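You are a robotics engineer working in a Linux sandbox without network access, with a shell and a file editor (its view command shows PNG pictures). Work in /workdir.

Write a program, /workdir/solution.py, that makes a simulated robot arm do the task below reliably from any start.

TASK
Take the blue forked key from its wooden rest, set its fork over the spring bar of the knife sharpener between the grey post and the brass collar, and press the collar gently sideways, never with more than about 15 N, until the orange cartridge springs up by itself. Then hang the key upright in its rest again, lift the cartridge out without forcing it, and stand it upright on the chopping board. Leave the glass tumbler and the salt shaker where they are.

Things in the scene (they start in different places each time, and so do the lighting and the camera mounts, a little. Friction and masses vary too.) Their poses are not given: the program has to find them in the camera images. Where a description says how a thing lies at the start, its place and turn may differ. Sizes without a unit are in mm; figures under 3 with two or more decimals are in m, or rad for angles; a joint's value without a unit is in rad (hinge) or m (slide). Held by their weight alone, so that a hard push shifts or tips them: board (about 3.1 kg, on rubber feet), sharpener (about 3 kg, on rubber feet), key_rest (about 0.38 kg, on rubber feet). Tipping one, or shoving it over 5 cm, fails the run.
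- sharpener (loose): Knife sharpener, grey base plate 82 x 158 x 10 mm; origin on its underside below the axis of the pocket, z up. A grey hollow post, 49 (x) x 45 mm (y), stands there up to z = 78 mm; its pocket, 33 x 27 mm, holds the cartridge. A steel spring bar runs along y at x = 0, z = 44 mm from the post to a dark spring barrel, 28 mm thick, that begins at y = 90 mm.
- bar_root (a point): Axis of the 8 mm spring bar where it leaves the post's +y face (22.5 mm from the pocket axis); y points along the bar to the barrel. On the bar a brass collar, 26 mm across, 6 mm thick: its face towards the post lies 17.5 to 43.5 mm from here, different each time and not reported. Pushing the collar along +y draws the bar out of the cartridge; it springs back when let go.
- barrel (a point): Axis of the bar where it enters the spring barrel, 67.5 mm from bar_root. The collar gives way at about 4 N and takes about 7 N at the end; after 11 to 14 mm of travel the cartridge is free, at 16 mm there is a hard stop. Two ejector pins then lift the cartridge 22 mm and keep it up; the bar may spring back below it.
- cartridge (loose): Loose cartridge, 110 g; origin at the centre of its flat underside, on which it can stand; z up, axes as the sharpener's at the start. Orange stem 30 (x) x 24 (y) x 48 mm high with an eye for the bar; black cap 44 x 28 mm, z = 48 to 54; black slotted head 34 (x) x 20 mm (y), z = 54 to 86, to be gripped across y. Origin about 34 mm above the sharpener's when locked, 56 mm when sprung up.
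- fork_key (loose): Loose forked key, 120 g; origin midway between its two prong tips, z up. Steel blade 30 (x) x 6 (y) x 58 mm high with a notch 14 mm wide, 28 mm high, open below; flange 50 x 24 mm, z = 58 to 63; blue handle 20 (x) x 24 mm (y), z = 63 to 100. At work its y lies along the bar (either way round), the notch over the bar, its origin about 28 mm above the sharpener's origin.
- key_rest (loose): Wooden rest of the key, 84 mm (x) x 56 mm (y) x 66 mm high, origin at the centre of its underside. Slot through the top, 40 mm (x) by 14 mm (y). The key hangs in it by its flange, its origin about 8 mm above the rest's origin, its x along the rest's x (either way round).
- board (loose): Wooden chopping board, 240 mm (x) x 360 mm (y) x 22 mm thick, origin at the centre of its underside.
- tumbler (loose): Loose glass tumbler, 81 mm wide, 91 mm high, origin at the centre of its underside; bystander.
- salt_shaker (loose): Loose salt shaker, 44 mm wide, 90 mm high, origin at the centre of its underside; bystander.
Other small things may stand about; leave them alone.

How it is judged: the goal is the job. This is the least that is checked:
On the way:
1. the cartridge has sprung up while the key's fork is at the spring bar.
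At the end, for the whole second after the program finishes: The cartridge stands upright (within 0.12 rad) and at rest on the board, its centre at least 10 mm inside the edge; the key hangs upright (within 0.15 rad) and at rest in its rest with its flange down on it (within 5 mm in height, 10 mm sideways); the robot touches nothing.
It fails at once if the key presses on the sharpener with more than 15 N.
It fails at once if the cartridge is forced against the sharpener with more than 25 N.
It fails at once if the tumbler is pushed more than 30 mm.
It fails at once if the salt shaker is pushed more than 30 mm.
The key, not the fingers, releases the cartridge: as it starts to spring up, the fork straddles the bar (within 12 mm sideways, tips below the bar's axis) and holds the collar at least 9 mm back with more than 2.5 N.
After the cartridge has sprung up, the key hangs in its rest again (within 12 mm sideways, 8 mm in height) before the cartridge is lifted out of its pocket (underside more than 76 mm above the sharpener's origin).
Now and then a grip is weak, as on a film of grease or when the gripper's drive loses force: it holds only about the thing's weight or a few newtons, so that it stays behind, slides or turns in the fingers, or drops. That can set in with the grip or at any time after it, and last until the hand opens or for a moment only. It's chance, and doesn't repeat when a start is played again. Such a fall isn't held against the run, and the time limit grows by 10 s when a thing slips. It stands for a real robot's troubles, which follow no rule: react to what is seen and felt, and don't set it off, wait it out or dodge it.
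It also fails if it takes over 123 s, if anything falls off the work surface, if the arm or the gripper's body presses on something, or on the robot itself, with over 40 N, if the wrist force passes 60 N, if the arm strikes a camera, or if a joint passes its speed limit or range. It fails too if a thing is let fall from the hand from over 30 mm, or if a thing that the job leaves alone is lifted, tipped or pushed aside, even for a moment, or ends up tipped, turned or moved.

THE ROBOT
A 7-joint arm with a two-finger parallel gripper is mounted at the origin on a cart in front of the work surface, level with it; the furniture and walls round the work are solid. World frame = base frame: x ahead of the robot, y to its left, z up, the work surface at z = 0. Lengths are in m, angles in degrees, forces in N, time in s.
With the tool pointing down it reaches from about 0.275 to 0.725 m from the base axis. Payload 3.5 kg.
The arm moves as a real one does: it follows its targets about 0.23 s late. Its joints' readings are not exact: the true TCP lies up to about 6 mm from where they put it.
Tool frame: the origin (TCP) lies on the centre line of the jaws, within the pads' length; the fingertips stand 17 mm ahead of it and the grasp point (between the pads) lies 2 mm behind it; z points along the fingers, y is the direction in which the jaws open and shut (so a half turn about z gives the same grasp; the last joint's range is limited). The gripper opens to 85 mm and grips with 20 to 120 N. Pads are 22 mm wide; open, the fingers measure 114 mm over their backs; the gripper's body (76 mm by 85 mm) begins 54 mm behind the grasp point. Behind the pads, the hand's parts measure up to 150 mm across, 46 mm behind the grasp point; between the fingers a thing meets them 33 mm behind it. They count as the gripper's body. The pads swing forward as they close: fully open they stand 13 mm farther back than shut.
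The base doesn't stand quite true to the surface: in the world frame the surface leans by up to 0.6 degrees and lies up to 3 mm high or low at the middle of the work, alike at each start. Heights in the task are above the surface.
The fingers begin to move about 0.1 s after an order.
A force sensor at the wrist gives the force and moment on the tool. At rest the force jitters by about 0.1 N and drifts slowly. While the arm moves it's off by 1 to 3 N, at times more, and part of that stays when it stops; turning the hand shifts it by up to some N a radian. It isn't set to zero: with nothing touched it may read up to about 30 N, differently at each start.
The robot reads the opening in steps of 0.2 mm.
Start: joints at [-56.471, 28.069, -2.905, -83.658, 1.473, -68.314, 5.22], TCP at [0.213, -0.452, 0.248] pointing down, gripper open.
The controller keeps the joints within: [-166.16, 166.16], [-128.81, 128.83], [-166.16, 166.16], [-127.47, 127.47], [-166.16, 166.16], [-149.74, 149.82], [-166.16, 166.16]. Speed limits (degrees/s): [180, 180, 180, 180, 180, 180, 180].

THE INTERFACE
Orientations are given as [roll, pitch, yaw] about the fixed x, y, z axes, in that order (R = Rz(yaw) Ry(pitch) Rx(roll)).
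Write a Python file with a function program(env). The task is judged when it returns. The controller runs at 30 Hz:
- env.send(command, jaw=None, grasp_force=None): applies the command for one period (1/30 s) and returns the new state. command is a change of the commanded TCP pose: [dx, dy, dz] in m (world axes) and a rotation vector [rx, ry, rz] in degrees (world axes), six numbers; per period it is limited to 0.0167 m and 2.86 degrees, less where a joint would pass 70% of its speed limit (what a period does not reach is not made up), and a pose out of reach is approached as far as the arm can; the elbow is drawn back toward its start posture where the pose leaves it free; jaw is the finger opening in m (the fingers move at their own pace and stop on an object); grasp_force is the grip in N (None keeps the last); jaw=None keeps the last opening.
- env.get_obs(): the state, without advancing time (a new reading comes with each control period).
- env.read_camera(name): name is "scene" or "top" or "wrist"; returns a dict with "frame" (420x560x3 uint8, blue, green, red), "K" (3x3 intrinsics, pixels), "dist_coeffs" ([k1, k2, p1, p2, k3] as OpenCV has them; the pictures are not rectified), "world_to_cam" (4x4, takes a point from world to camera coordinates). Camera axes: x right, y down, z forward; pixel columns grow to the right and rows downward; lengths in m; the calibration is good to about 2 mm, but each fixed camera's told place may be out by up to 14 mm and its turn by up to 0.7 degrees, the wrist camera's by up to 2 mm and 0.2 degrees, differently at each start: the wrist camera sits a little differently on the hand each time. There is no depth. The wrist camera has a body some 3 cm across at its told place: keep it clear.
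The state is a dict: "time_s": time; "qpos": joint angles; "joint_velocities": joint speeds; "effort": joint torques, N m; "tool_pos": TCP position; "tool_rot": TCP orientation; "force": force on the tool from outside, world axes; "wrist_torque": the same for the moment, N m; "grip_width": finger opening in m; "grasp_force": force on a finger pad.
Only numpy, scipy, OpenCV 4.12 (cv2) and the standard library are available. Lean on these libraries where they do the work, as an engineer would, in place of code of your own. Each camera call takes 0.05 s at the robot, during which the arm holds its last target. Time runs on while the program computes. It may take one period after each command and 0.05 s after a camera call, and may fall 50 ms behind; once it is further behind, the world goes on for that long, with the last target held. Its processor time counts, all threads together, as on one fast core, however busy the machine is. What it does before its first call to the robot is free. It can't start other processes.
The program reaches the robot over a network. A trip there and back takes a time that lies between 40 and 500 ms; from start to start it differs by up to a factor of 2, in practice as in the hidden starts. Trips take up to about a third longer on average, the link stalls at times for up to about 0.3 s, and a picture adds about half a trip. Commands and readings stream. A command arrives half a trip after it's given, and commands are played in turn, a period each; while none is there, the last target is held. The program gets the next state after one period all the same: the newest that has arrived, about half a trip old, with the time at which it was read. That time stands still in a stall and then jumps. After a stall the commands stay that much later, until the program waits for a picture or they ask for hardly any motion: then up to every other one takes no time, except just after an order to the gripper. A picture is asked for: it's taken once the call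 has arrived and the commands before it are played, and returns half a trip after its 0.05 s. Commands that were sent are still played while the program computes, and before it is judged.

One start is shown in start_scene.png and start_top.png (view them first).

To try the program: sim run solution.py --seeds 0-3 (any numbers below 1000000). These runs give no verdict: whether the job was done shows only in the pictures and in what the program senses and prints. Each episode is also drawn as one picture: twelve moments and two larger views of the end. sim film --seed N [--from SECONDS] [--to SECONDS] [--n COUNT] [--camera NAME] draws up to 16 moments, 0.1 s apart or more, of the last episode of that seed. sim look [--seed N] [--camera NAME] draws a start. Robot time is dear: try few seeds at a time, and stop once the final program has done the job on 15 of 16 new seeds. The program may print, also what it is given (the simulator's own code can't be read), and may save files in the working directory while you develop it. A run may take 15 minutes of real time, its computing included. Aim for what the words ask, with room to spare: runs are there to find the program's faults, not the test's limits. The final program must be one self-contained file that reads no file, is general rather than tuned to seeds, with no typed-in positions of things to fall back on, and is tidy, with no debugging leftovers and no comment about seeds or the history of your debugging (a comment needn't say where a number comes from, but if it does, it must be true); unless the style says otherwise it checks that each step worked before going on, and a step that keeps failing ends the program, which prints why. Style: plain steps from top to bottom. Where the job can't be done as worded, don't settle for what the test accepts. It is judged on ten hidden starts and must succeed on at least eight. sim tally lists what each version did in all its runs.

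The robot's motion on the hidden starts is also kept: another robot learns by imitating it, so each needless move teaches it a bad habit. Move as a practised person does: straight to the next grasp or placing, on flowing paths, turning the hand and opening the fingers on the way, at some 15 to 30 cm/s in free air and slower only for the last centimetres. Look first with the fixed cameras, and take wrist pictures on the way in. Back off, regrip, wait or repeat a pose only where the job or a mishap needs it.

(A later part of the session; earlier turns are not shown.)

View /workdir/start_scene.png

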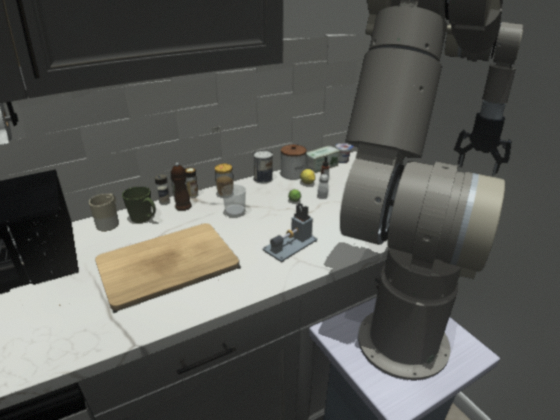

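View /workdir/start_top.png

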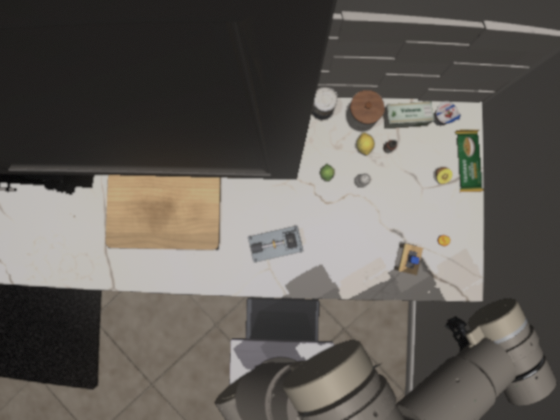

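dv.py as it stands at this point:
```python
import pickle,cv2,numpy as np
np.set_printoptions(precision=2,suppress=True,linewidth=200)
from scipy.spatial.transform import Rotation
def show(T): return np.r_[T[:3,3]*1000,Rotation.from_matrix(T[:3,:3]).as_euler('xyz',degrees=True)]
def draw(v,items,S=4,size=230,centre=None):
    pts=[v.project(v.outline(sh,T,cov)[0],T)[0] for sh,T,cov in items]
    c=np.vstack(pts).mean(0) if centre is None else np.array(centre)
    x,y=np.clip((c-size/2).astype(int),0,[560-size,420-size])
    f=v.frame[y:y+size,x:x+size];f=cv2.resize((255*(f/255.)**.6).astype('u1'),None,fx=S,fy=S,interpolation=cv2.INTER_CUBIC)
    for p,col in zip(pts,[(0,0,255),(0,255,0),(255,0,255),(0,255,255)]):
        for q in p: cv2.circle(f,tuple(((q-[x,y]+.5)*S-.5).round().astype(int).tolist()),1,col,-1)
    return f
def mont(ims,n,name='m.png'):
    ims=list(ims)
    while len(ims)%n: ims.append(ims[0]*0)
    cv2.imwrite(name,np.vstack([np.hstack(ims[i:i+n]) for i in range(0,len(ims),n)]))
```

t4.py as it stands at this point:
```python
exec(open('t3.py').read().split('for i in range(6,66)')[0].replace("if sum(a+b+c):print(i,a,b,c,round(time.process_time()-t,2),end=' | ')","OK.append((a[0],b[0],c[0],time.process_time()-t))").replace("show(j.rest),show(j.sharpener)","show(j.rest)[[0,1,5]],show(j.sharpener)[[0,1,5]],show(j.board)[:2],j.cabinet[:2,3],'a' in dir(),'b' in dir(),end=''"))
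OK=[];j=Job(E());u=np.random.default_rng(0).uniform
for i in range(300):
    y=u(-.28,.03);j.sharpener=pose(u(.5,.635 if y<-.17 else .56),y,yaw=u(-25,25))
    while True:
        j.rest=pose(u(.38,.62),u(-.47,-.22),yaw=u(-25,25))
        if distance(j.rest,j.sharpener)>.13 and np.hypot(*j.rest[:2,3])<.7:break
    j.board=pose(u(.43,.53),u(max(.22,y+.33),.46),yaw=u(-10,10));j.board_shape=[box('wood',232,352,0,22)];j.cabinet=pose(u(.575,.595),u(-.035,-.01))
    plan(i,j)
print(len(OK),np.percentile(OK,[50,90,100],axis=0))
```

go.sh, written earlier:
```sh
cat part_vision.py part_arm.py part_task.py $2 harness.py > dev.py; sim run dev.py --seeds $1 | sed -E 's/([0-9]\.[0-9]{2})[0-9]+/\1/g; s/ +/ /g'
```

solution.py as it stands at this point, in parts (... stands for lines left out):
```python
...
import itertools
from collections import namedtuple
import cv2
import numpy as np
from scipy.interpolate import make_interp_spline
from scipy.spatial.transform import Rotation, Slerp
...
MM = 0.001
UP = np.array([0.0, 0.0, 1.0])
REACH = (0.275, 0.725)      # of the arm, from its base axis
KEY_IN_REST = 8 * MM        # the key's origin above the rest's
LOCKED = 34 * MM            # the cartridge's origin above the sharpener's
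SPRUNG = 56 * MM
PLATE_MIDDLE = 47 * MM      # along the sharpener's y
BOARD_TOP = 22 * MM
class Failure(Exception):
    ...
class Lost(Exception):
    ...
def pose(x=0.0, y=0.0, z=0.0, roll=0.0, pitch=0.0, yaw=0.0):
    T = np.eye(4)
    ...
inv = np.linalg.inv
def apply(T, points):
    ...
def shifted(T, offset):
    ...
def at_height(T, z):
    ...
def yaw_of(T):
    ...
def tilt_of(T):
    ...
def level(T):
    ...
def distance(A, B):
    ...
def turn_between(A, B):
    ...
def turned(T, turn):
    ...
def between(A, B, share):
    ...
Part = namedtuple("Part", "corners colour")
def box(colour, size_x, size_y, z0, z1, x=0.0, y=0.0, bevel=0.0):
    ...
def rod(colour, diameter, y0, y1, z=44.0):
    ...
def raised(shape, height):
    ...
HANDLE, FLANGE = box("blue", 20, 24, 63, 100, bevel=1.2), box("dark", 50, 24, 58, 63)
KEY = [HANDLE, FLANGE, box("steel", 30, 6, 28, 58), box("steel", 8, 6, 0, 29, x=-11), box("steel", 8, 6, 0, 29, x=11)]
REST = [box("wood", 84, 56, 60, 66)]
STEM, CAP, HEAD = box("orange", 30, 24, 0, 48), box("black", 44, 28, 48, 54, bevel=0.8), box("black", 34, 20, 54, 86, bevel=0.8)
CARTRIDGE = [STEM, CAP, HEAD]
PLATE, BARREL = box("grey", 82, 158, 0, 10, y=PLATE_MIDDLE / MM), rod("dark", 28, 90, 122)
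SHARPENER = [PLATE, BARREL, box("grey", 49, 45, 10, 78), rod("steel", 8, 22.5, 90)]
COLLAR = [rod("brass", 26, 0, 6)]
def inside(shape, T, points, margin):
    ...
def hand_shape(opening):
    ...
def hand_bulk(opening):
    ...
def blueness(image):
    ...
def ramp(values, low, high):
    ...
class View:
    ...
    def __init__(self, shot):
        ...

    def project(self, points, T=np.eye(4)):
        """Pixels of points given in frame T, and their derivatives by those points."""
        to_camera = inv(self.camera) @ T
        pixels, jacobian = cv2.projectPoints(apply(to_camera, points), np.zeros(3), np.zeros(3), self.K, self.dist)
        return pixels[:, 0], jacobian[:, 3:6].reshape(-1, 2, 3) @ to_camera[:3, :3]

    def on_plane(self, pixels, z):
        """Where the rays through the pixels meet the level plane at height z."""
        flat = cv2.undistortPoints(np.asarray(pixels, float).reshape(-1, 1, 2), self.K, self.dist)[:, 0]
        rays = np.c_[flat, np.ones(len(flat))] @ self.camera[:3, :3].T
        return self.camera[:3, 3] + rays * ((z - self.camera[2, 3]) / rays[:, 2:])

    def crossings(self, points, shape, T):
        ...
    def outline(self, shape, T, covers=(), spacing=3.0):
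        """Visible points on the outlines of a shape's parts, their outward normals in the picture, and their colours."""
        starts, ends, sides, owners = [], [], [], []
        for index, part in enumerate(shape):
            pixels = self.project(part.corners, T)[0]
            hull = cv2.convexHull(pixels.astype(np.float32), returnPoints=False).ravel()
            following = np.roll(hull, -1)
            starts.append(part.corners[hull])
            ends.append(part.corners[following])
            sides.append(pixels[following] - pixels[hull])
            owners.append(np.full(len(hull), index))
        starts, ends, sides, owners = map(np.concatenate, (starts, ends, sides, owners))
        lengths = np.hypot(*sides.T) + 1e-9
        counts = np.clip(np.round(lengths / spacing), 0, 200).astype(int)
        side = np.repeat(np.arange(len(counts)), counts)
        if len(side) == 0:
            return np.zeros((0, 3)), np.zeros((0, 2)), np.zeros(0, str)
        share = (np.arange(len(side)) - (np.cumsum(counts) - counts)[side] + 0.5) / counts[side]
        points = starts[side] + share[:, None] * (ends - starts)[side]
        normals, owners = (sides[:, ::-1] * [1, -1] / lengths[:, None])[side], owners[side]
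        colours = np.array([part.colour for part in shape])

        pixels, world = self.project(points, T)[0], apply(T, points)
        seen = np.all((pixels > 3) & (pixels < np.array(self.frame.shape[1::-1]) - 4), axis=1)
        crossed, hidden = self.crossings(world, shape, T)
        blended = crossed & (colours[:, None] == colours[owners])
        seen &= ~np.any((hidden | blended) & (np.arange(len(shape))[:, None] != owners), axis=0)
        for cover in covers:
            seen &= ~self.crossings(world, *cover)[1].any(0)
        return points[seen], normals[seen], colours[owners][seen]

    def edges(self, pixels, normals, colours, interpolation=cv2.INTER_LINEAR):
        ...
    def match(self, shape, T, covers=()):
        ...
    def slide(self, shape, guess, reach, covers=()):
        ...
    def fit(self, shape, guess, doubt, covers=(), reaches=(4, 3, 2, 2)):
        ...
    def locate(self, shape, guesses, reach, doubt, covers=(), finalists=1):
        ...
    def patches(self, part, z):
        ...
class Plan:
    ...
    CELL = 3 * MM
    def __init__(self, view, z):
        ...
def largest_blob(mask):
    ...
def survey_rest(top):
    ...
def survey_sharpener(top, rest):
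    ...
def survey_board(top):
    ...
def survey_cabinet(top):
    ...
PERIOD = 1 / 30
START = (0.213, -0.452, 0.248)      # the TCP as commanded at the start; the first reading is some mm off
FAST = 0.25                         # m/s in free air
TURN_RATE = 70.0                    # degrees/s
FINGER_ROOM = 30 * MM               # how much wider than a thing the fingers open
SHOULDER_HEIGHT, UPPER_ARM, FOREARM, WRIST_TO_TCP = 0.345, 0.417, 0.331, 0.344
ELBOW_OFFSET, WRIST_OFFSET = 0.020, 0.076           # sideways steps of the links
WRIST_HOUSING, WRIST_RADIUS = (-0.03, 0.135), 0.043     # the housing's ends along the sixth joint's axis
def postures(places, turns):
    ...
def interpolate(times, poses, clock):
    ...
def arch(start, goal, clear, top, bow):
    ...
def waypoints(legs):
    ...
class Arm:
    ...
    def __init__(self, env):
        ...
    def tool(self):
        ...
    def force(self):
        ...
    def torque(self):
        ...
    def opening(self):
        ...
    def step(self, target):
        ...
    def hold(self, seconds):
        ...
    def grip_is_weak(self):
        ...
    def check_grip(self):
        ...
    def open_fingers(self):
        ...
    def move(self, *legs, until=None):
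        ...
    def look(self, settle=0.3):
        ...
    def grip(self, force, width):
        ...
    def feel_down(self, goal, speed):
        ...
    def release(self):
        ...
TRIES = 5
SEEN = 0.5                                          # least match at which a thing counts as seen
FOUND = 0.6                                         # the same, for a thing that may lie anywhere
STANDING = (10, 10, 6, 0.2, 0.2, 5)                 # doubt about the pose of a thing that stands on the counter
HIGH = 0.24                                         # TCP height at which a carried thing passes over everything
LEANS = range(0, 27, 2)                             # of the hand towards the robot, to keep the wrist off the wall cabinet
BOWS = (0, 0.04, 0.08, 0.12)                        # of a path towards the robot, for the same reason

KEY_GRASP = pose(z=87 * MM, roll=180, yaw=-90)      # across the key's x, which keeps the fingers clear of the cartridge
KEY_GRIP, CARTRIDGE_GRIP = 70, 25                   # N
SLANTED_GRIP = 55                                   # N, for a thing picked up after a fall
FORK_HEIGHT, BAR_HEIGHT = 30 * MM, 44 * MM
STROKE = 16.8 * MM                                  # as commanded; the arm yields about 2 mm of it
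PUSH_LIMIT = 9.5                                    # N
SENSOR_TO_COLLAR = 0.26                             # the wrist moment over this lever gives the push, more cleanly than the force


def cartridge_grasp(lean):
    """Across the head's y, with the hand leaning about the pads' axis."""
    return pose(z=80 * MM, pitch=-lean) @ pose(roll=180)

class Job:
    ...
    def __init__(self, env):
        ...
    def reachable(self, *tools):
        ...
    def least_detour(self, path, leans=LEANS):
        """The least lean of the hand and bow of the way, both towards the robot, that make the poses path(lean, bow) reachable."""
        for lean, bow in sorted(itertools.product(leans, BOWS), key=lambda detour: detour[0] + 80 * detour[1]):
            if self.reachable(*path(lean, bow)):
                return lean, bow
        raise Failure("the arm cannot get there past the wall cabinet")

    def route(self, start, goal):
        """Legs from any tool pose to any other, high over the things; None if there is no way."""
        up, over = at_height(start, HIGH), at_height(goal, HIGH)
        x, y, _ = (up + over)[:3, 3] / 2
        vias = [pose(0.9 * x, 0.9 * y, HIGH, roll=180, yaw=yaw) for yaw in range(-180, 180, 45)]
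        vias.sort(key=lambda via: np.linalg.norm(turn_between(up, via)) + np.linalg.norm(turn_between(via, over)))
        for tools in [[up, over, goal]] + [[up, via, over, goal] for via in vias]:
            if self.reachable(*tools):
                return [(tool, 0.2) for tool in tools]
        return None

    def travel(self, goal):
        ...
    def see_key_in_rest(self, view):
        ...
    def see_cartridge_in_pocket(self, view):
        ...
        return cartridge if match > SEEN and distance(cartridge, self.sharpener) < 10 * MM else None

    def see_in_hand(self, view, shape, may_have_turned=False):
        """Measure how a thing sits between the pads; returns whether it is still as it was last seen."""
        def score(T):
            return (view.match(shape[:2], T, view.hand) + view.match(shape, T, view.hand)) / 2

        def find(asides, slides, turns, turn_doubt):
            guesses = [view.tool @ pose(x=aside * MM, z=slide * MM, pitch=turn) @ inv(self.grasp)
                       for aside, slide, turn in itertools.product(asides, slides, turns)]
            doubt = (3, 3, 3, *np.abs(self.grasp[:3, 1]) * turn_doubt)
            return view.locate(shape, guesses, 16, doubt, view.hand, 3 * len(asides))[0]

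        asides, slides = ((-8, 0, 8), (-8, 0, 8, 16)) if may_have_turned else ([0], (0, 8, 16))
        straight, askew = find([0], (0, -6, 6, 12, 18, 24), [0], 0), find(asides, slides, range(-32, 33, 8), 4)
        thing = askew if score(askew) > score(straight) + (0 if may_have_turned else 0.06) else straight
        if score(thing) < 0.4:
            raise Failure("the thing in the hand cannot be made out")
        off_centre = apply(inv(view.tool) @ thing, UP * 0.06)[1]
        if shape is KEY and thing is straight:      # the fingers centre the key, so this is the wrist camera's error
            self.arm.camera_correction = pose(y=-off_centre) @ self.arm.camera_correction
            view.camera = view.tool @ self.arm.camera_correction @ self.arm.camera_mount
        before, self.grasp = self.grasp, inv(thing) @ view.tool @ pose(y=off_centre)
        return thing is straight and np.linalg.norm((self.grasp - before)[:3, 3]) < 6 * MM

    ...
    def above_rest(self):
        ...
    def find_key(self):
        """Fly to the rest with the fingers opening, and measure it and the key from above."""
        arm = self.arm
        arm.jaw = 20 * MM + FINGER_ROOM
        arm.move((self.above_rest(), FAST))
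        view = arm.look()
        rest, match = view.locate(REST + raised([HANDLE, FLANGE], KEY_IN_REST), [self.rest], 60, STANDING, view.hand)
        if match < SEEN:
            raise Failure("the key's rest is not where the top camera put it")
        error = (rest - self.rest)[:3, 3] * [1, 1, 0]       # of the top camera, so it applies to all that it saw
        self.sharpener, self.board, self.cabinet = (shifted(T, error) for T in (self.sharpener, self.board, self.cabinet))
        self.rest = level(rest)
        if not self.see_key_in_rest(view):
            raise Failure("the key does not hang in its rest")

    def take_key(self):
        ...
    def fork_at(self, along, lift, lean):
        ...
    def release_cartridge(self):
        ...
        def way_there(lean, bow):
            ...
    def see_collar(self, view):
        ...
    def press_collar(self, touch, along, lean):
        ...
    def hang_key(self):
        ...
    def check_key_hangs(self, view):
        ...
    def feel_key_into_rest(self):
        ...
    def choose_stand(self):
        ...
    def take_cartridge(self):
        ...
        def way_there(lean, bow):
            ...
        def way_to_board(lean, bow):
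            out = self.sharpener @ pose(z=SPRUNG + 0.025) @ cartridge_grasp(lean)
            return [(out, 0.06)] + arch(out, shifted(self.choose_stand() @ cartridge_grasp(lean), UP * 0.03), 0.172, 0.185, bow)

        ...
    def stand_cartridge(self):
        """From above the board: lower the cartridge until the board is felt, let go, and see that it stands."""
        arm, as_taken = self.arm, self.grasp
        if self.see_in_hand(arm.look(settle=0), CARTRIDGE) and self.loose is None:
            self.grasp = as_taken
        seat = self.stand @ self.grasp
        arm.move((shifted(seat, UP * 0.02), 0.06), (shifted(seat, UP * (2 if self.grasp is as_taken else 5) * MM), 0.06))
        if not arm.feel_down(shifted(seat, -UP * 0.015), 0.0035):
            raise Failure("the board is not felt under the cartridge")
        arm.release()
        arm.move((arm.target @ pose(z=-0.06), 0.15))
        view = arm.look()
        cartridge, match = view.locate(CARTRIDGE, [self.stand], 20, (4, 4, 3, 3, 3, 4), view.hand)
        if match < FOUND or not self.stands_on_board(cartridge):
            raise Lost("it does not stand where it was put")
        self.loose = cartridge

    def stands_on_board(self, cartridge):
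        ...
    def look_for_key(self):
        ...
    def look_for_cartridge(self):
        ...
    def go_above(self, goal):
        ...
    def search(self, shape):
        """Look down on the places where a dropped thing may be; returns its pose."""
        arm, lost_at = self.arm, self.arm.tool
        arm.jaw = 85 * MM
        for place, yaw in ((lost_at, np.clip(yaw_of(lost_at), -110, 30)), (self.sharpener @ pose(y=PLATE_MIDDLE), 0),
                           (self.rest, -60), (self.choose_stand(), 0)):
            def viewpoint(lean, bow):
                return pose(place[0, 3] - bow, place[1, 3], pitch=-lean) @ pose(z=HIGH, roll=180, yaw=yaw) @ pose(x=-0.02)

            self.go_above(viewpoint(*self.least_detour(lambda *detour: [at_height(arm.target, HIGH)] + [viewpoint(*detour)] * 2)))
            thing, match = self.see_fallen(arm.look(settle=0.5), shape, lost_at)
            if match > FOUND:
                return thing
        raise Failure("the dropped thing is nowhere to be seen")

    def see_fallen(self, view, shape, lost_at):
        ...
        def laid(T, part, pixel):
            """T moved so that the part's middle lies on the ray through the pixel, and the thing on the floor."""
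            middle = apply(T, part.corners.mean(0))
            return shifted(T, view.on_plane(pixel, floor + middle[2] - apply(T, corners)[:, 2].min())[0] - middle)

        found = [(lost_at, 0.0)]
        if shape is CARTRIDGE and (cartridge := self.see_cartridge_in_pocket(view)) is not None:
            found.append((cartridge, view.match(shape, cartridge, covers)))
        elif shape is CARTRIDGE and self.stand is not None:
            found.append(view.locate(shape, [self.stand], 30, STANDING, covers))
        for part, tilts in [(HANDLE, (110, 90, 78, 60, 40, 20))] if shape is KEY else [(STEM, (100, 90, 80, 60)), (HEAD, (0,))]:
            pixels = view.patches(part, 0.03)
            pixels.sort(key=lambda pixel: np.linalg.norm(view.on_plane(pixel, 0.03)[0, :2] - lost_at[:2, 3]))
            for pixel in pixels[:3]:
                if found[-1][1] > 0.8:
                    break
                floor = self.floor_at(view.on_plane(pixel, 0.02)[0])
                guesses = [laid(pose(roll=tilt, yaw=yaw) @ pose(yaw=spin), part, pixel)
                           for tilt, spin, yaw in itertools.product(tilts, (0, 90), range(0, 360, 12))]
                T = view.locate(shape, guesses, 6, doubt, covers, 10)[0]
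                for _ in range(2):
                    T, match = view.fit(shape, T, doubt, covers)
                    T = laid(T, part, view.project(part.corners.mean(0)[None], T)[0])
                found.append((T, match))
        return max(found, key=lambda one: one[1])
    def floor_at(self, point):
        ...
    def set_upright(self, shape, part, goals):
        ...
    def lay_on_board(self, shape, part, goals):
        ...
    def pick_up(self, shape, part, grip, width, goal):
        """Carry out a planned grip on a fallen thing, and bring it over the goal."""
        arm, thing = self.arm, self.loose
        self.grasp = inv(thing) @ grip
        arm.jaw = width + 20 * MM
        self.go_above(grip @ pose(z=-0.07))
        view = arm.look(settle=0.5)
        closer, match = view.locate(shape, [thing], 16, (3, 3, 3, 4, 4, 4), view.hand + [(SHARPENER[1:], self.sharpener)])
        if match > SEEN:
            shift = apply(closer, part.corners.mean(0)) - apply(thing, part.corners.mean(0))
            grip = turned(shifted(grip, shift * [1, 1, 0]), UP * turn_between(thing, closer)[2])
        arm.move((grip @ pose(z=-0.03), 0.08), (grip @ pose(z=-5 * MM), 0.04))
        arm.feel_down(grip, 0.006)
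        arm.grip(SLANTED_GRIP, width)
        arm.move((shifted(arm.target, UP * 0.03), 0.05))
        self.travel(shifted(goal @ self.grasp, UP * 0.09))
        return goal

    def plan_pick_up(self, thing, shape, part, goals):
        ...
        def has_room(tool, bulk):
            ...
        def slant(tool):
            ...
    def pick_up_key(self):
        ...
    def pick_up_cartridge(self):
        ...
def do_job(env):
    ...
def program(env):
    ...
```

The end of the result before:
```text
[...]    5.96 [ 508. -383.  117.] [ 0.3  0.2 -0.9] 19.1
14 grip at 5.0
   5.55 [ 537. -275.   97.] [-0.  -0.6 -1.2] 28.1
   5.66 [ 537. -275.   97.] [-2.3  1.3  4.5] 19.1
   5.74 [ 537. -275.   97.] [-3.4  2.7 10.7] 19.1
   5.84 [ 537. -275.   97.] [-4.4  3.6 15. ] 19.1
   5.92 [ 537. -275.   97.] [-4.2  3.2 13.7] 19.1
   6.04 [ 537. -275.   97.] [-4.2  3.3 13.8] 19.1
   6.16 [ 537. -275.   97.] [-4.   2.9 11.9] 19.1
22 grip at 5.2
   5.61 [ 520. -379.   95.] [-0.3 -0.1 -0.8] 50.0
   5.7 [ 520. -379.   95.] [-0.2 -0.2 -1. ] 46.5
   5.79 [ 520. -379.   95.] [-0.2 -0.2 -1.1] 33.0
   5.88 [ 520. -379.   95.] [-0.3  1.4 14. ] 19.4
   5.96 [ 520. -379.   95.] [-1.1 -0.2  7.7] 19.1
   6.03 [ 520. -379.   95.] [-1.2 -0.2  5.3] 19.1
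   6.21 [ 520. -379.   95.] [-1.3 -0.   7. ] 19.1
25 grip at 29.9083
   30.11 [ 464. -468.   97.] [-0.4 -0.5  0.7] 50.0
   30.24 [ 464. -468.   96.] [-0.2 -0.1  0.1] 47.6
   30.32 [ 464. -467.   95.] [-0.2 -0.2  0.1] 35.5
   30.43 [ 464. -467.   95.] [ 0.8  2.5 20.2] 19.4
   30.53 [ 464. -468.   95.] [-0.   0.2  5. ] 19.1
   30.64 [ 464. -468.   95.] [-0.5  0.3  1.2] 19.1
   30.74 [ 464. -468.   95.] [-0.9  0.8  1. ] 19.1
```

```bash
cd /workdir && sim film --seed 105 --from 29 --to 35 --n 16 --camera wrist; sh go.sh 106
```

View /workdir/pics/part_6_105.png

```text
picture: /workdir/pics/part_6_105.png
seed 106: ran (37.68 s, 0.82 s of it while the program computed)
 peaks (forces smoothed over 0.04 s; joint_speed as a share of its limit): {'wrist_N': 15.72, 'joint_speed': 0.57}
 printed:
 [3.4] see_key_in_rest (True, ([ 0.3, 0.3, 6. , 0. , 0. , -0.2]), 0.8)
 [5.5] least_detour (22, 0)
 [8.1] see_in_hand (True, ([ 0. , 1.8, -0.2, 0. , 0. , -0. ]), [0.82, 0.76])
 [8.1] see_collar (62.8, ([ 630.4, -215.9, 0.8, 0. , 0. , -2.1]), [0.73, 0.56])
 [13.2] see_in_hand (True, ([-0. , -0.9, 1.8, -0. , 0. , 0. ]), [0.76, 0.74])
 [13.2] see_cartridge_in_pocket (([-3.3, -1.4, 58.3, -0.6, 0.6, -0.2]), 0.92)
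 [16.5] see_in_hand (True, ([ 0. , 0.1, -0.1, -0. , 0. , 0. ]), [0.8, 0.8])
 [19.1] see_key_in_rest (True, ([ 0.7, 1. , 6.7, 0. , 0. , -0.2]), 0.81)
 The cartridge has sprung up and the key hangs in its rest.
 [19.1] least_detour (10, 0.12)
 [19.1] least_detour (10, 0)
 [22.0] see_cartridge_in_pocket (([-2.4, -0.4, 57.2, 0.2, -0.7, -0.4]), 0.82)
 [27.4] see_in_hand (False, ([-42.5, -0. , 4. , -0. , 31.6, -0. ]), [0.44, 0.52])
 Looking for the cartridge: it does not stand where it was put.
 Stopped: the arm cannot get there past the wall cabinet.
 saved run 26
seed 106 drawn, picture: /workdir/pics/film_39_106.png
1 run
```

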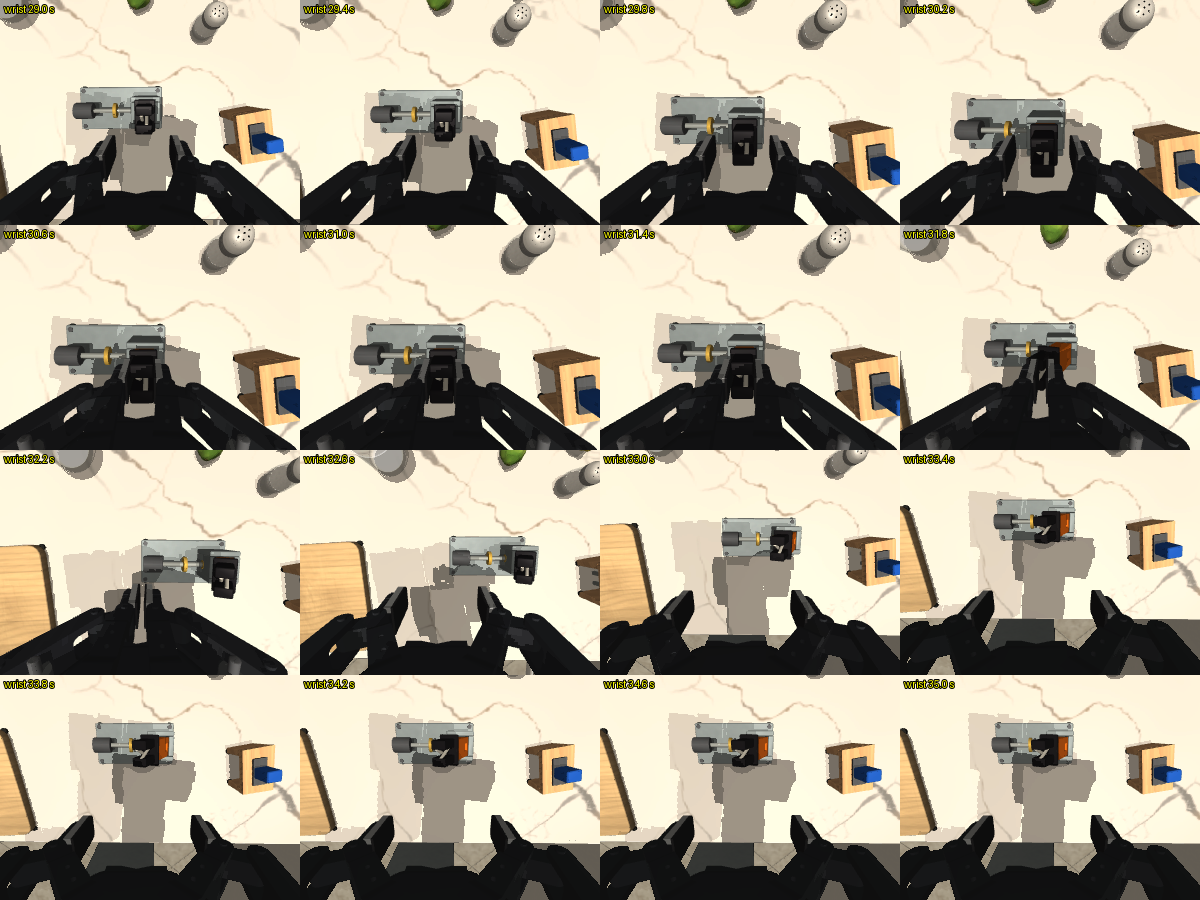

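```bash
cd /workdir && cat > t10.py <<'E'
from solution import *
from dv import *
ims=[]
for r,i,lean in [(26,7,10),(25,-2,6),(24,-2,12),(20,-2,0),(14,-2,0),(9,-2,2)]:
    log,pics=pickle.load(open(f'data/run{r}.pkl','rb'))
    class E:
        def get_obs(s):return log[0][1]
        def read_camera(s,n):return pics[1 if n=='top' else 0][1]
    j=Job(E());M=j.arm.camera_mount
    if r==26:i=[k for k,p in enumerate(pics) if abs(p[2]['time_s']-27.2)<.6][0]
    v=View(pics[i][1]);v.tool=v.camera@inv(M);v.hand=[(hand_shape(pics[i][2]['grip_width']),v.tool)]
    lean=round((180-tilt_of(v.tool))/2)*2;g=cartridge_grasp(lean);T0=v.tool@inv(g)
    res=[]
    for s in (0,5,10,15,20):
        T,q=v.locate(CARTRIDGE,[T0@pose(z=-s*MM)],8,(2,2,2,0,0,0),v.hand);res.append((q,T));print(r,lean,s,show(inv(T0)@T)[:3],round(q,2))
    ims.append(draw(v,[(CARTRIDGE,max(res,key=lambda a:a[0])[1],v.hand)],S=4,size=170))
mont(ims,3)
E
python3 t10.py
```

View /workdir/m.png

```text
26 10 0 [-3.1   0.36  0.38] 0.44
26 10 5 [-3.64  0.51 -3.  ] 0.3
26 10 10 [-2.21  0.37 -9.83] 0.14
26 10 15 [ -5.7    0.27 -14.18] 0.19
26 10 20 [ -3.87   0.28 -21.08] 0.15
25 6 0 [-1.51  2.    0.14] 0.83
25 6 5 [-1.65  2.03 -0.14] 0.81
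25 6 10 [-3.36  2.81 -7.4 ] 0.49
25 6 15 [ -5.11   4.21 -14.45] 0.54
25 6 20 [ -5.93   4.29 -17.81] 0.55
24 12 0 [ 0.1  -0.88 -2.94] 0.61
24 12 5 [ 0.06 -0.9  -3.09] 0.61
24 12 10 [ -3.89   0.04 -11.41] 0.58
24 12 15 [ -1.43   0.1  -13.88] 0.46
24 12 20 [ -2.27   1.01 -19.83] 0.44
20 8 0 [-2.89  0.34 -0.34] 0.64
20 8 5 [-3.13  0.41 -0.87] 0.64
20 8 10 [-4.34  1.07 -6.95] 0.57
20 8 15 [ -2.3    2.44 -15.56] 0.28
20 8 20 [ -3.06   2.78 -19.69] 0.35
14 0 0 [-2.45 -0.17  5.75] 0.64
14 0 5 [-3.52 -0.02  2.65] 0.51
14 0 10 [-5.05 -0.45 -9.55] 0.29
14 0 15 [  0.89   2.41 -14.89] 0.15
14 0 20 [  3.85   2.89 -19.48] 0.16
9 12 0 [-3.5   2.03  3.1 ] 0.86
9 12 5 [-4.17  2.13 -1.5 ] 0.67
9 12 10 [ 2.34  4.01 -9.98] 0.33
9 12 15 [  0.05   4.   -15.35] 0.36
9 12 20 [ -5.91   2.05 -23.45] 0.4
```

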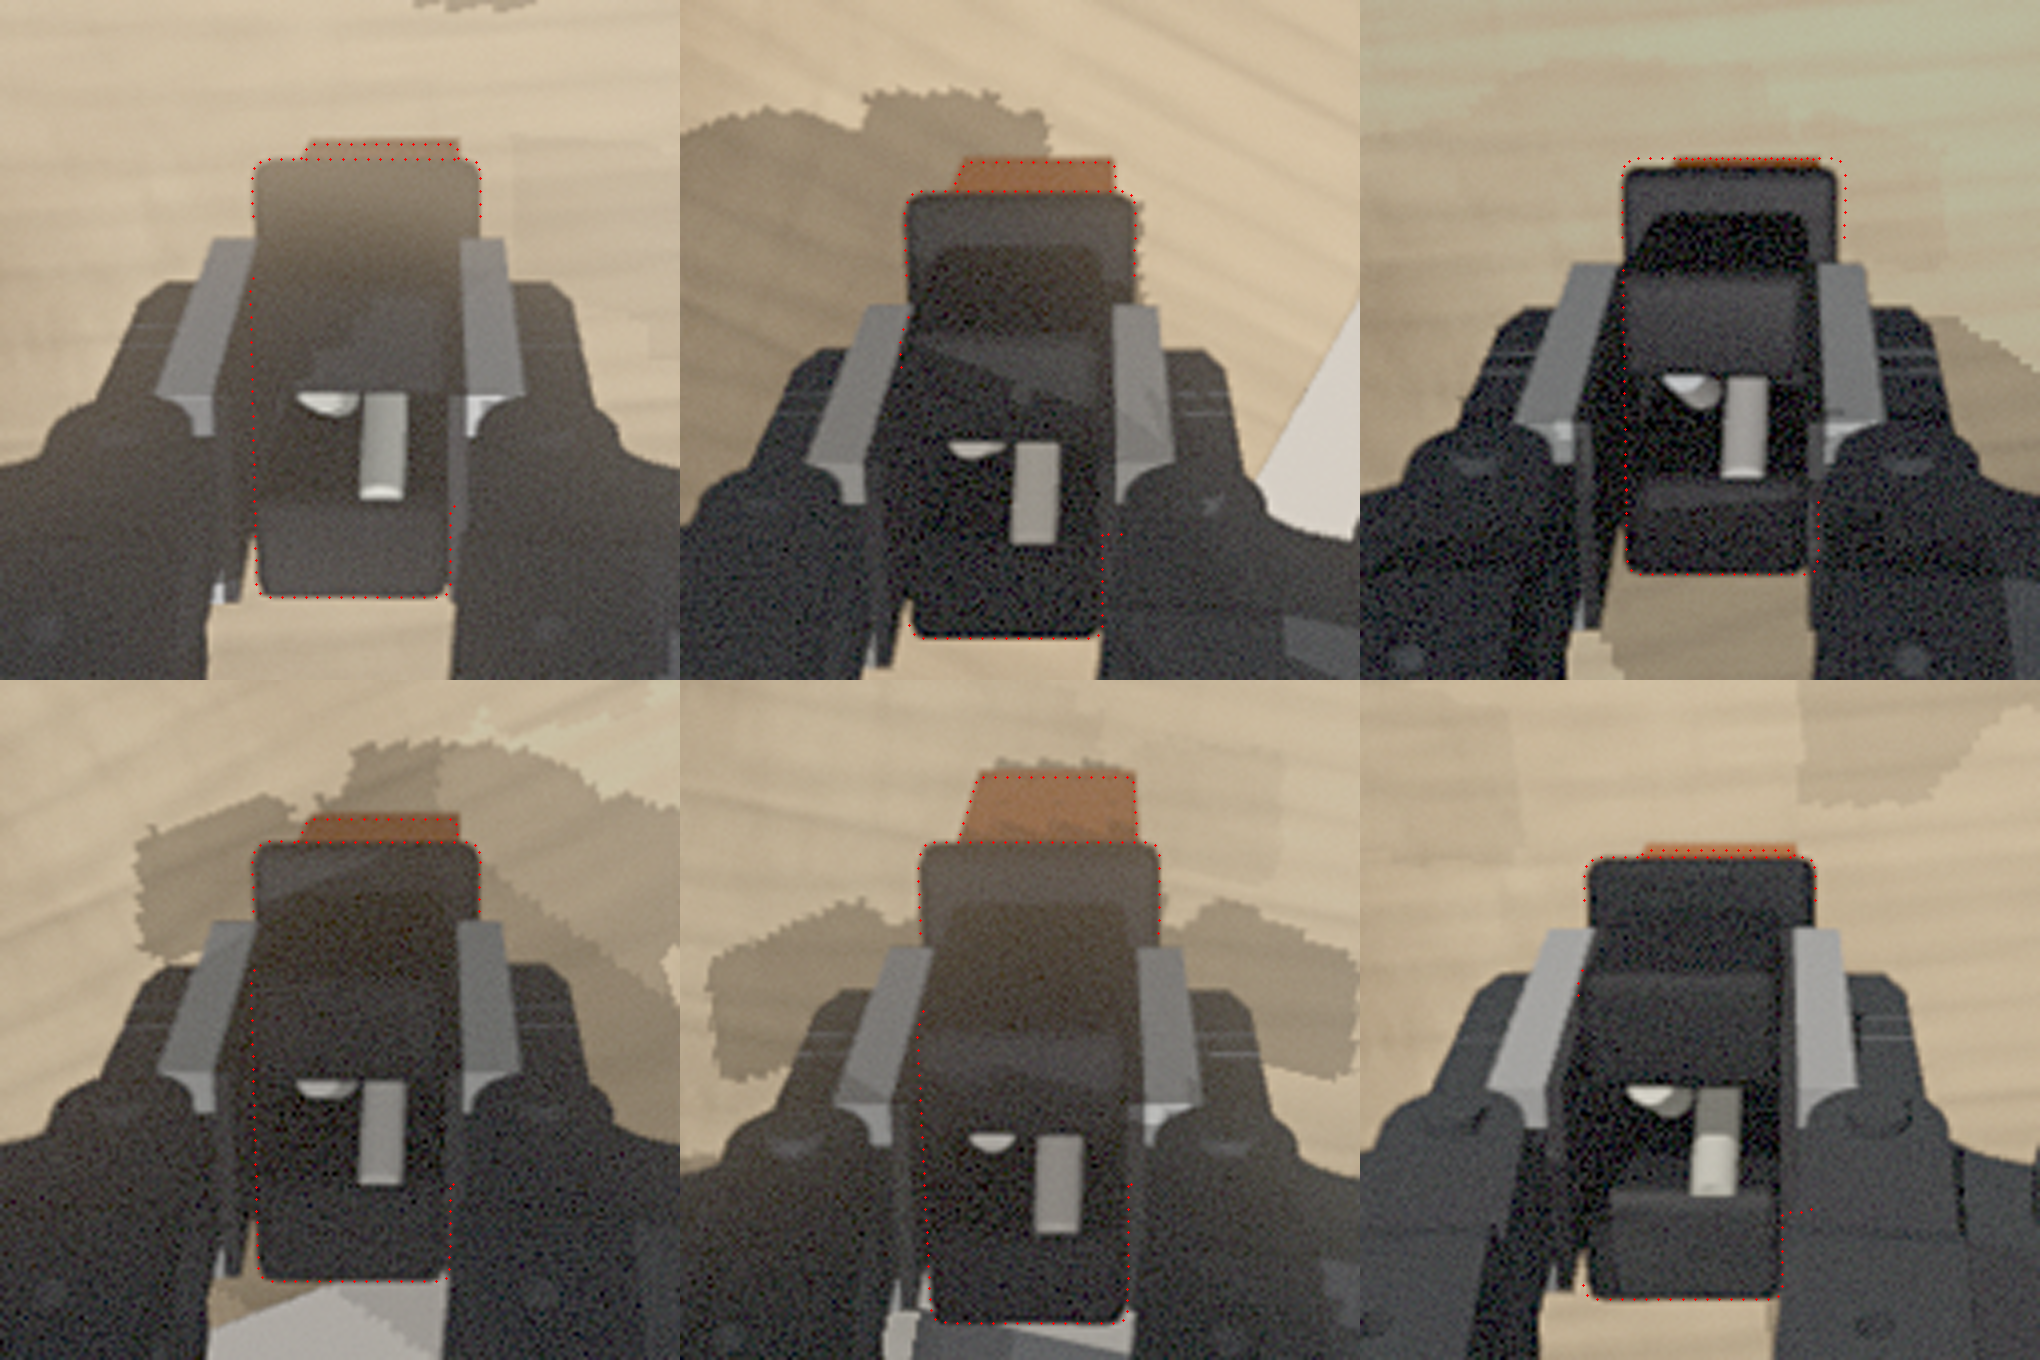

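```bash
cd /workdir && python3 - <<'E'
from dv import *
ims=[]
for r in range(2,27):
    l,p=pickle.load(open(f'data/run{r}.pkl','rb'))
    if len(p)<9: continue
    m=np.min([x[1]['frame'] for x in p if x[0]=='wrist'],0)
    i=cv2.resize((255*(m/255.)**.6).astype('u1'),None,fx=.7,fy=.7);cv2.putText(i,f'{r} {len(p)}',(5,25),0,.8,(0,0,255),2);ims.append(i)
mont(ims,5)
E
```

View /workdir/m.png

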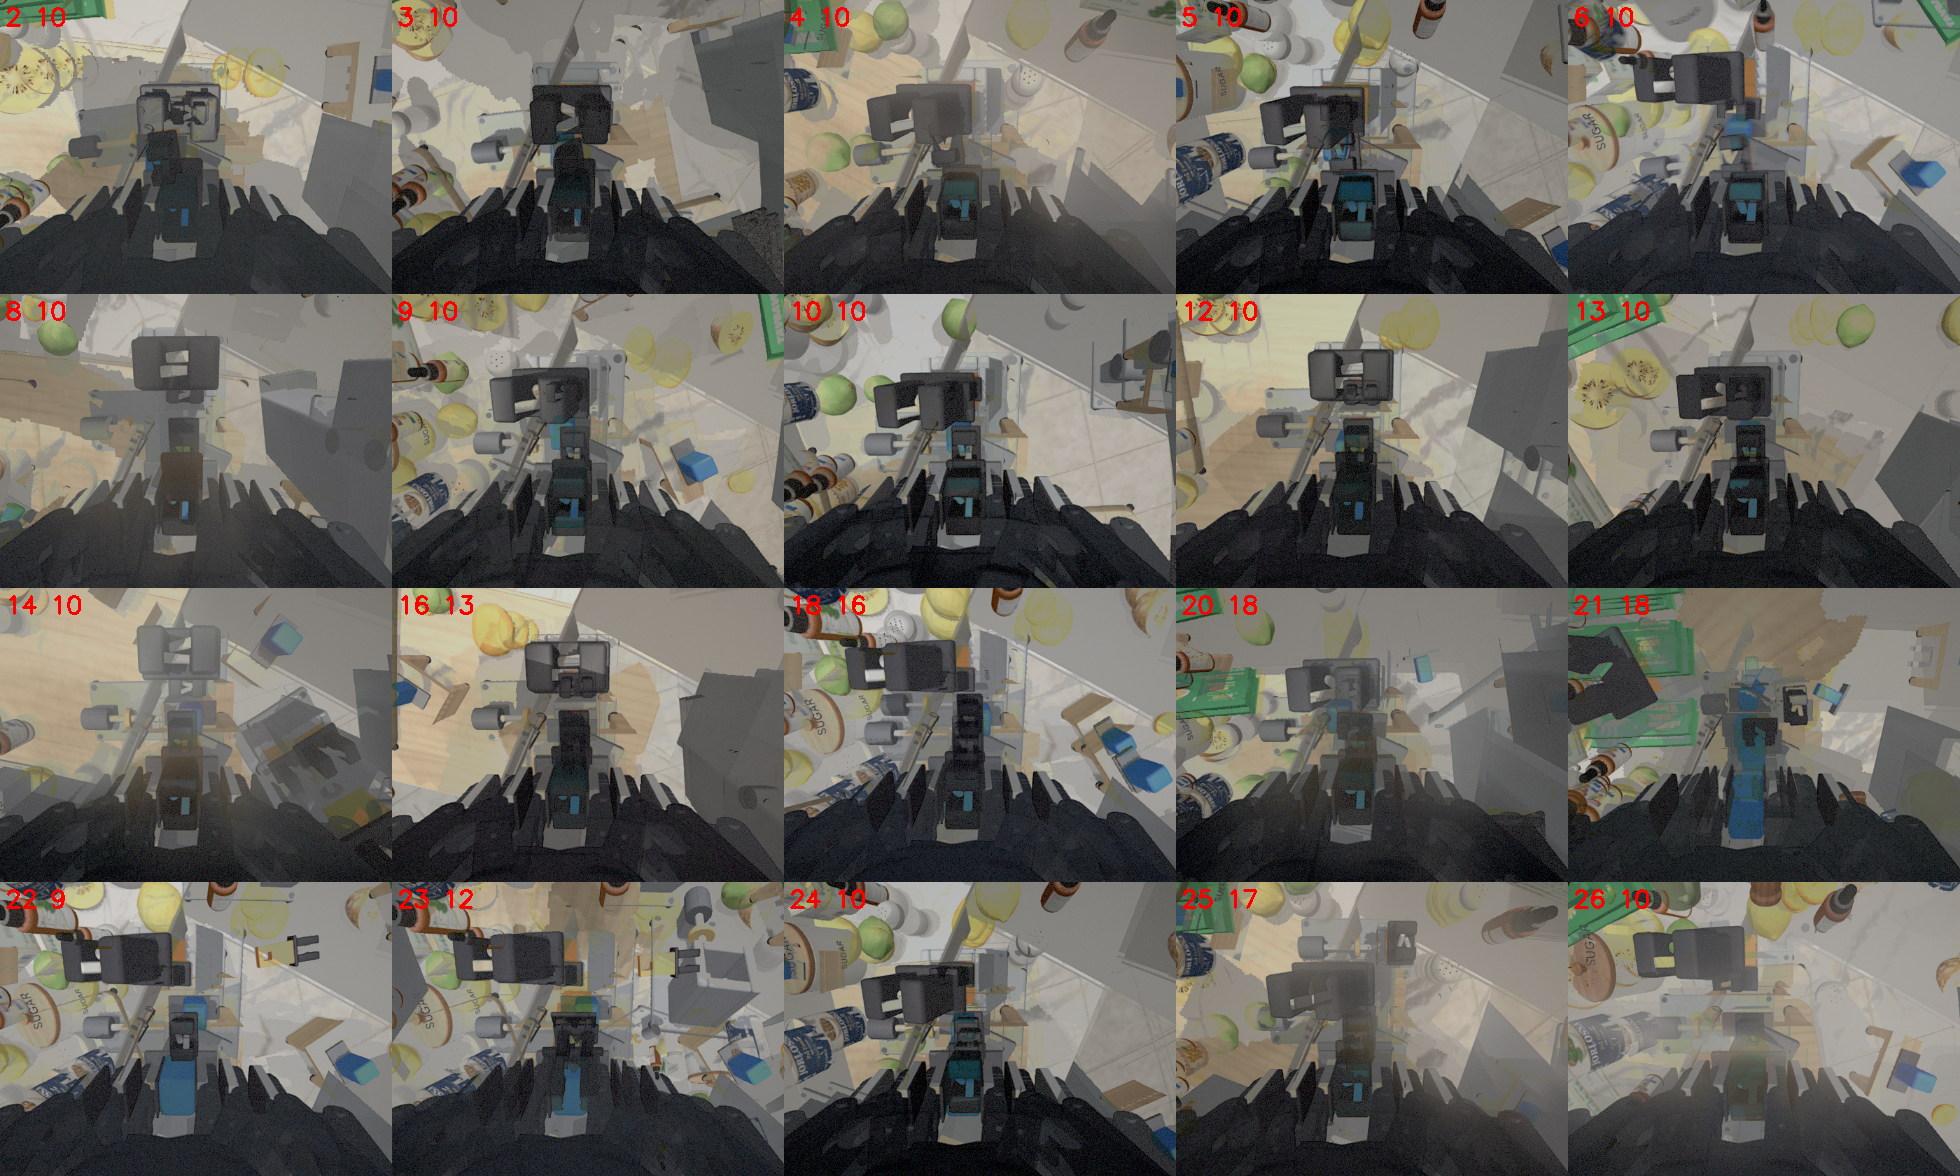

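```bash
cd /workdir && python3 - <<'E'
def edit(f,pairs):
    s=open(f).read()
    for a,b in pairs:
        assert s.count(a)==1,a
        s=s.replace(a,b)
    open(f,'w').write(s)
edit('part_vision.py',[
('''    def on_plane(self, pixels, z):''','''    def in_frame(self, pixels):
        return np.all((pixels > 3) & (pixels < np.array(self.frame.shape[1::-1]) - 4), axis=1)

    def on_plane(self, pixels, z):'''),
('''        pixels, world = self.project(points, T)[0], apply(T, points)
        seen = np.all((pixels > 3) & (pixels < np.array(self.frame.shape[1::-1]) - 4), axis=1)
''','''        seen, world = self.in_frame(self.project(points, T)[0]), apply(T, points)
'''),
])
edit('part_task.py',[
('''        up, over = at_height(start, HIGH), at_height(goal, HIGH)
''','''        up, over = self.risen(start), at_height(goal, HIGH)
'''),
('''    def route(self, start, goal):''','''    def risen(self, tool):
        """The pose high above a tool pose, with the hand straightened as far as the arm's joints need."""
        up = at_height(tool, HIGH)
        plumb = pose(*up[:3, 3], roll=180, yaw=yaw_of(up))
        return next((T for share in (0, 0.33, 0.67, 1) if self.reachable(T := between(up, plumb, share), T)), up)

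    def route(self, start, goal):'''),
('[at_height(arm.target, HIGH)] + [viewpoint(*detour)] * 2','[up] + [viewpoint(*detour)] * 2'),
('''yaw=yaw) @ pose(x=-0.02)

''','''yaw=yaw) @ pose(x=-0.02)

            up = self.risen(arm.target)
'''),
('''        def find(asides, slides, turns, turn_doubt):
            guesses = [view.tool @ pose(x=aside * MM, z=slide * MM, pitch=turn) @ inv(self.grasp)
''','''        def find(asides, slides, turns, turn_doubt):
            guesses = [view.tool @ pose(x=aside * MM, pitch=turn) @ inv(self.grasp) @ pose(z=-slide * MM)
'''),
('''        asides, slides = ((-8, 0, 8), (-8, 0, 8, 16)) if may_have_turned else ([0], (0, 8, 16))
        straight, askew = find([0], (0, -6, 6, 12, 18, 24), [0], 0), find(asides, slides, range(-32, 33, 8), 4)
        thing = askew if score(askew) > score(straight) + (0 if may_have_turned else 0.06) else straight
        if score(thing) < 0.4:
''','''        thing = straight = find([0], (0, -5, 5, 10, 15, 20, 25), [0], 0)
        if may_have_turned:
            thing = max(straight, find((-8, 0, 8), (-8, 0, 8, 16), range(-32, 33, 8), 4), key=score)
        elif shape is KEY:                          # the cartridge hangs plumb under the pads, so it can only slide
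            askew = find([0], (0, 8, 16), range(-32, 33, 8), 4)
            thing = askew if score(askew) > score(straight) + 0.06 else straight
        if score(thing) < 0.25:
'''),
('''        if self.see_in_hand(arm.look(settle=0), CARTRIDGE) and self.loose is None:''',
'''        if self.see_in_hand(arm.look(settle=0), CARTRIDGE, may_have_turned=self.loose is not None) and self.loose is None:'''),
('''            return [(out, 0.06)] + arch(out, shifted(self.choose_stand() @ cartridge_grasp(lean), UP * 0.03), 0.172, 0.185, bow)''',
'''            above_board = shifted(self.choose_stand() @ cartridge_grasp(lean), UP * 0.03)
            return [(out, 0.06)] + arch(out, above_board, CLEAR_OF_POST, CLEAR_OF_POST, bow)'''),
('''SENSOR_TO_COLLAR =''','''CLEAR_OF_POST = 0.205                               # TCP height at which even a cartridge that slid to the fingertips is out
SENSOR_TO_COLLAR ='''),
('''        if match < FOUND or not self.stands_on_board(cartridge):''','''        if match < SEEN or not self.stands_on_board(cartridge):'''),
('''                found.append((T, match))
''','''                if distance(T, lost_at) < 0.25 and view.in_frame(view.project(corners, T)[0]).all():
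                    found.append((T, match))
'''),
('''        if match > SEEN:
            shift = apply(closer, part.corners.mean(0)) - apply(thing, part.corners.mean(0))
            grip = turned(shifted(grip, shift * [1, 1, 0]), UP * turn_between(thing, closer)[2])
''','''        if match < SEEN:
            raise Lost("a closer look does not show it there")
        shift = apply(closer, part.corners.mean(0)) - apply(thing, part.corners.mean(0))
        grip = turned(shifted(grip, shift * [1, 1, 0]), UP * turn_between(thing, closer)[2])
'''),
])
E
cat part_vision.py part_arm.py part_task.py > solution.py
cat > t11.py <<'E'
# offline replay of the nominal perception chain with added glare
import sys,solution as S
from solution import *
from dv import *
def glare(f,k,sig):
    f=f.astype('f4');b=cv2.GaussianBlur(f,(0,0),sig);return np.clip(f*(1-k)+k*b*1.15,0,255).astype('u1')
Q=[];_l=View.locate
def loc(s,*a,**k):r=_l(s,*a,**k);Q.append(round(r[1],2));return r
View.locate=loc
for r,idx in [(24,range(10)),(26,range(10)),(22,range(8)),(25,[0,1,2,8,9,10,11,12,15,16]),(14,range(10)),(12,range(10)),(10,range(10))]:
  log,pics=pickle.load(open(f'data/run{r}.pkl','rb'));pics=[pics[i] for i in idx]
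  for k in (0,.25,.45):
    class E:
        def get_obs(s):return log[0][1]
        def read_camera(s,n):return pics[1 if n=='top' else 0][1]
    j=Job(E());a=j.arm;it=iter(pics[2:])
    def look(settle=0):
        p=next(it);v=View({**p[1],'frame':glare(p[1]['frame'],k,40)});v.tool=v.camera@inv(a.camera_mount);v.camera=v.tool@a.camera_correction@a.camera_mount;v.hand=[(hand_shape(p[2]['grip_width']),v.tool)];Q.append('|');return v
    a.look=look;a.move=lambda *x,**y:None;Q.clear();o=[]
    try:
        j.find_key();j.grasp=KEY_GRASP
        v=look();o+=[j.see_in_hand(v,KEY),round(j.see_collar(v)*1e3,1)]
        v=look();o+=[j.see_in_hand(v,KEY)];c=j.see_cartridge_in_pocket(v);o+=[c is not None and round((c-j.sharpener)[2,3]*1e3)]
        o+=[j.see_in_hand(look(),KEY),j.see_key_in_rest(look())]
        v=look();c=j.see_cartridge_in_pocket(v);s,m=v.locate(SHARPENER,[j.sharpener],10,STANDING,v.hand+[(CARTRIDGE,c)]);o+=[round((c-s)[2,3]*1e3)];j.sharpener=level(s)
        v=look();g=j.grasp=cartridge_grasp(round((180-tilt_of(v.tool))/2)*2);o+=[j.see_in_hand(v,CARTRIDGE),round(show(g@inv(j.grasp))[2],1)]
        v=look();v.locate(CARTRIDGE,[at_height(j.choose_stand(),.022)],20,(4,4,3,3,3,4),v.hand)
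    except (Failure,StopIteration,TypeError) as e:o.append(repr(e))
    print(r,k,*o,'  ',*Q)
E
python3 t11.py; python3 t4.py | tail -3
```

```text
24 0 True 42.7 True 57 True True 56 True -3.2    | 0.91 0.91 | 0.8 0.81 0.79 0.64 | 0.82 0.82 0.91 | 0.85 0.85 | 0.91 | 0.96 0.85 | 0.61 | 0.99
24 0.25 True 42.7 True 57 True True 56 False -11.9    | 0.87 0.86 | 0.78 0.79 0.77 0.49 | 0.8 0.81 0.91 | 0.83 0.84 | 0.88 | 0.95 0.84 | 0.53 | 0.99
24 0.45 True 42.7 True 57 True True 56 False -6.7    | 0.77 0.69 | 0.7 0.72 0.74 0.29 | 0.74 0.76 0.87 | 0.75 0.77 | 0.78 | 0.83 0.83 | 0.55 | 0.85
26 0 True 62.8 True 58 True True 56 True 0.5    | 0.83 0.8 | 0.8 0.76 0.72 0.56 | 0.77 0.74 0.92 | 0.8 0.8 | 0.81 | 0.82 0.77 | 0.44 | 0.14
26 0.25 Failure('the key does not hang in its rest')    | 0.77 0.64
26 0.45 Failure('the key does not hang in its rest')    | 0.72 0.57
22 0 True 58.8 True 57 True True 56 StopIteration()    | 0.92 0.93 | 0.76 0.77 0.76 0.58 | 0.81 0.8 0.81 | 0.86 0.87 | 0.94 | 0.94 0.85
22 0.25 True 58.7 True 58 True True 56 StopIteration()    | 0.89 0.9 | 0.75 0.76 0.75 0.4 | 0.8 0.79 0.89 | 0.84 0.85 | 0.92 | 0.94 0.84
22 0.45 Failure("the sharpener's bar and collar cannot be made out")    | 0.79 0.71 | 0.7 0.71 0.73 0.23
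25 0 True 43.0 True 57 True True 58 True 0.2    | 0.87 0.85 | 0.77 0.77 0.72 0.58 | 0.78 0.79 0.87 | 0.83 0.84 | 0.89 | 0.91 0.84 | 0.69 | 0.87
25 0.25 True 43.1 True 57 True True 58 True 0.3    | 0.8 0.72 | 0.72 0.73 0.68 0.41 | 0.74 0.77 0.85 | 0.77 0.81 | 0.84 | 0.85 0.83 | 0.65 | 0.81
25 0.45 Failure('the key does not hang in its rest')    | 0.74 0.58
14 0 True 62.4 False 55 True True 59 False 6.1    | 0.83 0.74 | 0.73 0.76 0.75 0.42 | 0.69 0.74 0.78 | 0.79 0.79 | 0.84 | 0.94 0.8 | 0.67 | 0.93
14 0.25 Failure('the key does not hang in its rest')    | 0.78 0.61
14 0.45 Failure('the key does not hang in its rest')    | 0.74 0.56
12 0 True 53.7 True 55 True True 57 True 4.5    | 0.89 0.89 | 0.76 0.74 0.79 0.7 | 0.75 0.73 0.94 | 0.85 0.84 | 0.9 | 0.96 0.84 | 0.62 | 0.92
12 0.25 True 53.6 True 55 True True 57 True 4.5    | 0.84 0.83 | 0.72 0.71 0.78 0.58 | 0.73 0.72 0.94 | 0.82 0.82 | 0.87 | 0.95 0.82 | 0.61 | 0.92
12 0.45 Failure('the key does not hang in its rest')    | 0.73 0.63
10 0 True 45.2 True 56 True True 55 True 4.4    | 0.92 0.93 | 0.78 0.79 0.75 0.72 | 0.79 0.81 0.89 | 0.9 0.88 | 0.91 | 0.98 0.81 | 0.61 | 0.91
10 0.25 True 45.2 True 56 True True 55 True 3.9    | 0.88 0.9 | 0.76 0.77 0.73 0.54 | 0.78 0.79 0.88 | 0.88 0.87 | 0.89 | 0.98 0.8 | 0.64 | 0.91
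10 0.45 True 45.1 True 56 True True 55 True 3.8    | 0.78 0.73 | 0.72 0.72 0.69 0.32 | 0.74 0.75 0.86 | 0.82 0.82 | 0.82 | 0.9 0.77 | 0.62 | 0.9
 121 the arm cannot get there past the wall cabinet [ 426.6  -226.21    3.77] [ 616.27 -209.12  -24.39] [443.17 221.13] [ 0.58 -0.02] True False299 [[ 4.    4.    6.    0.06]
 [14.   12.   12.    0.19]
 [22.   26.   26.    0.43]]
```

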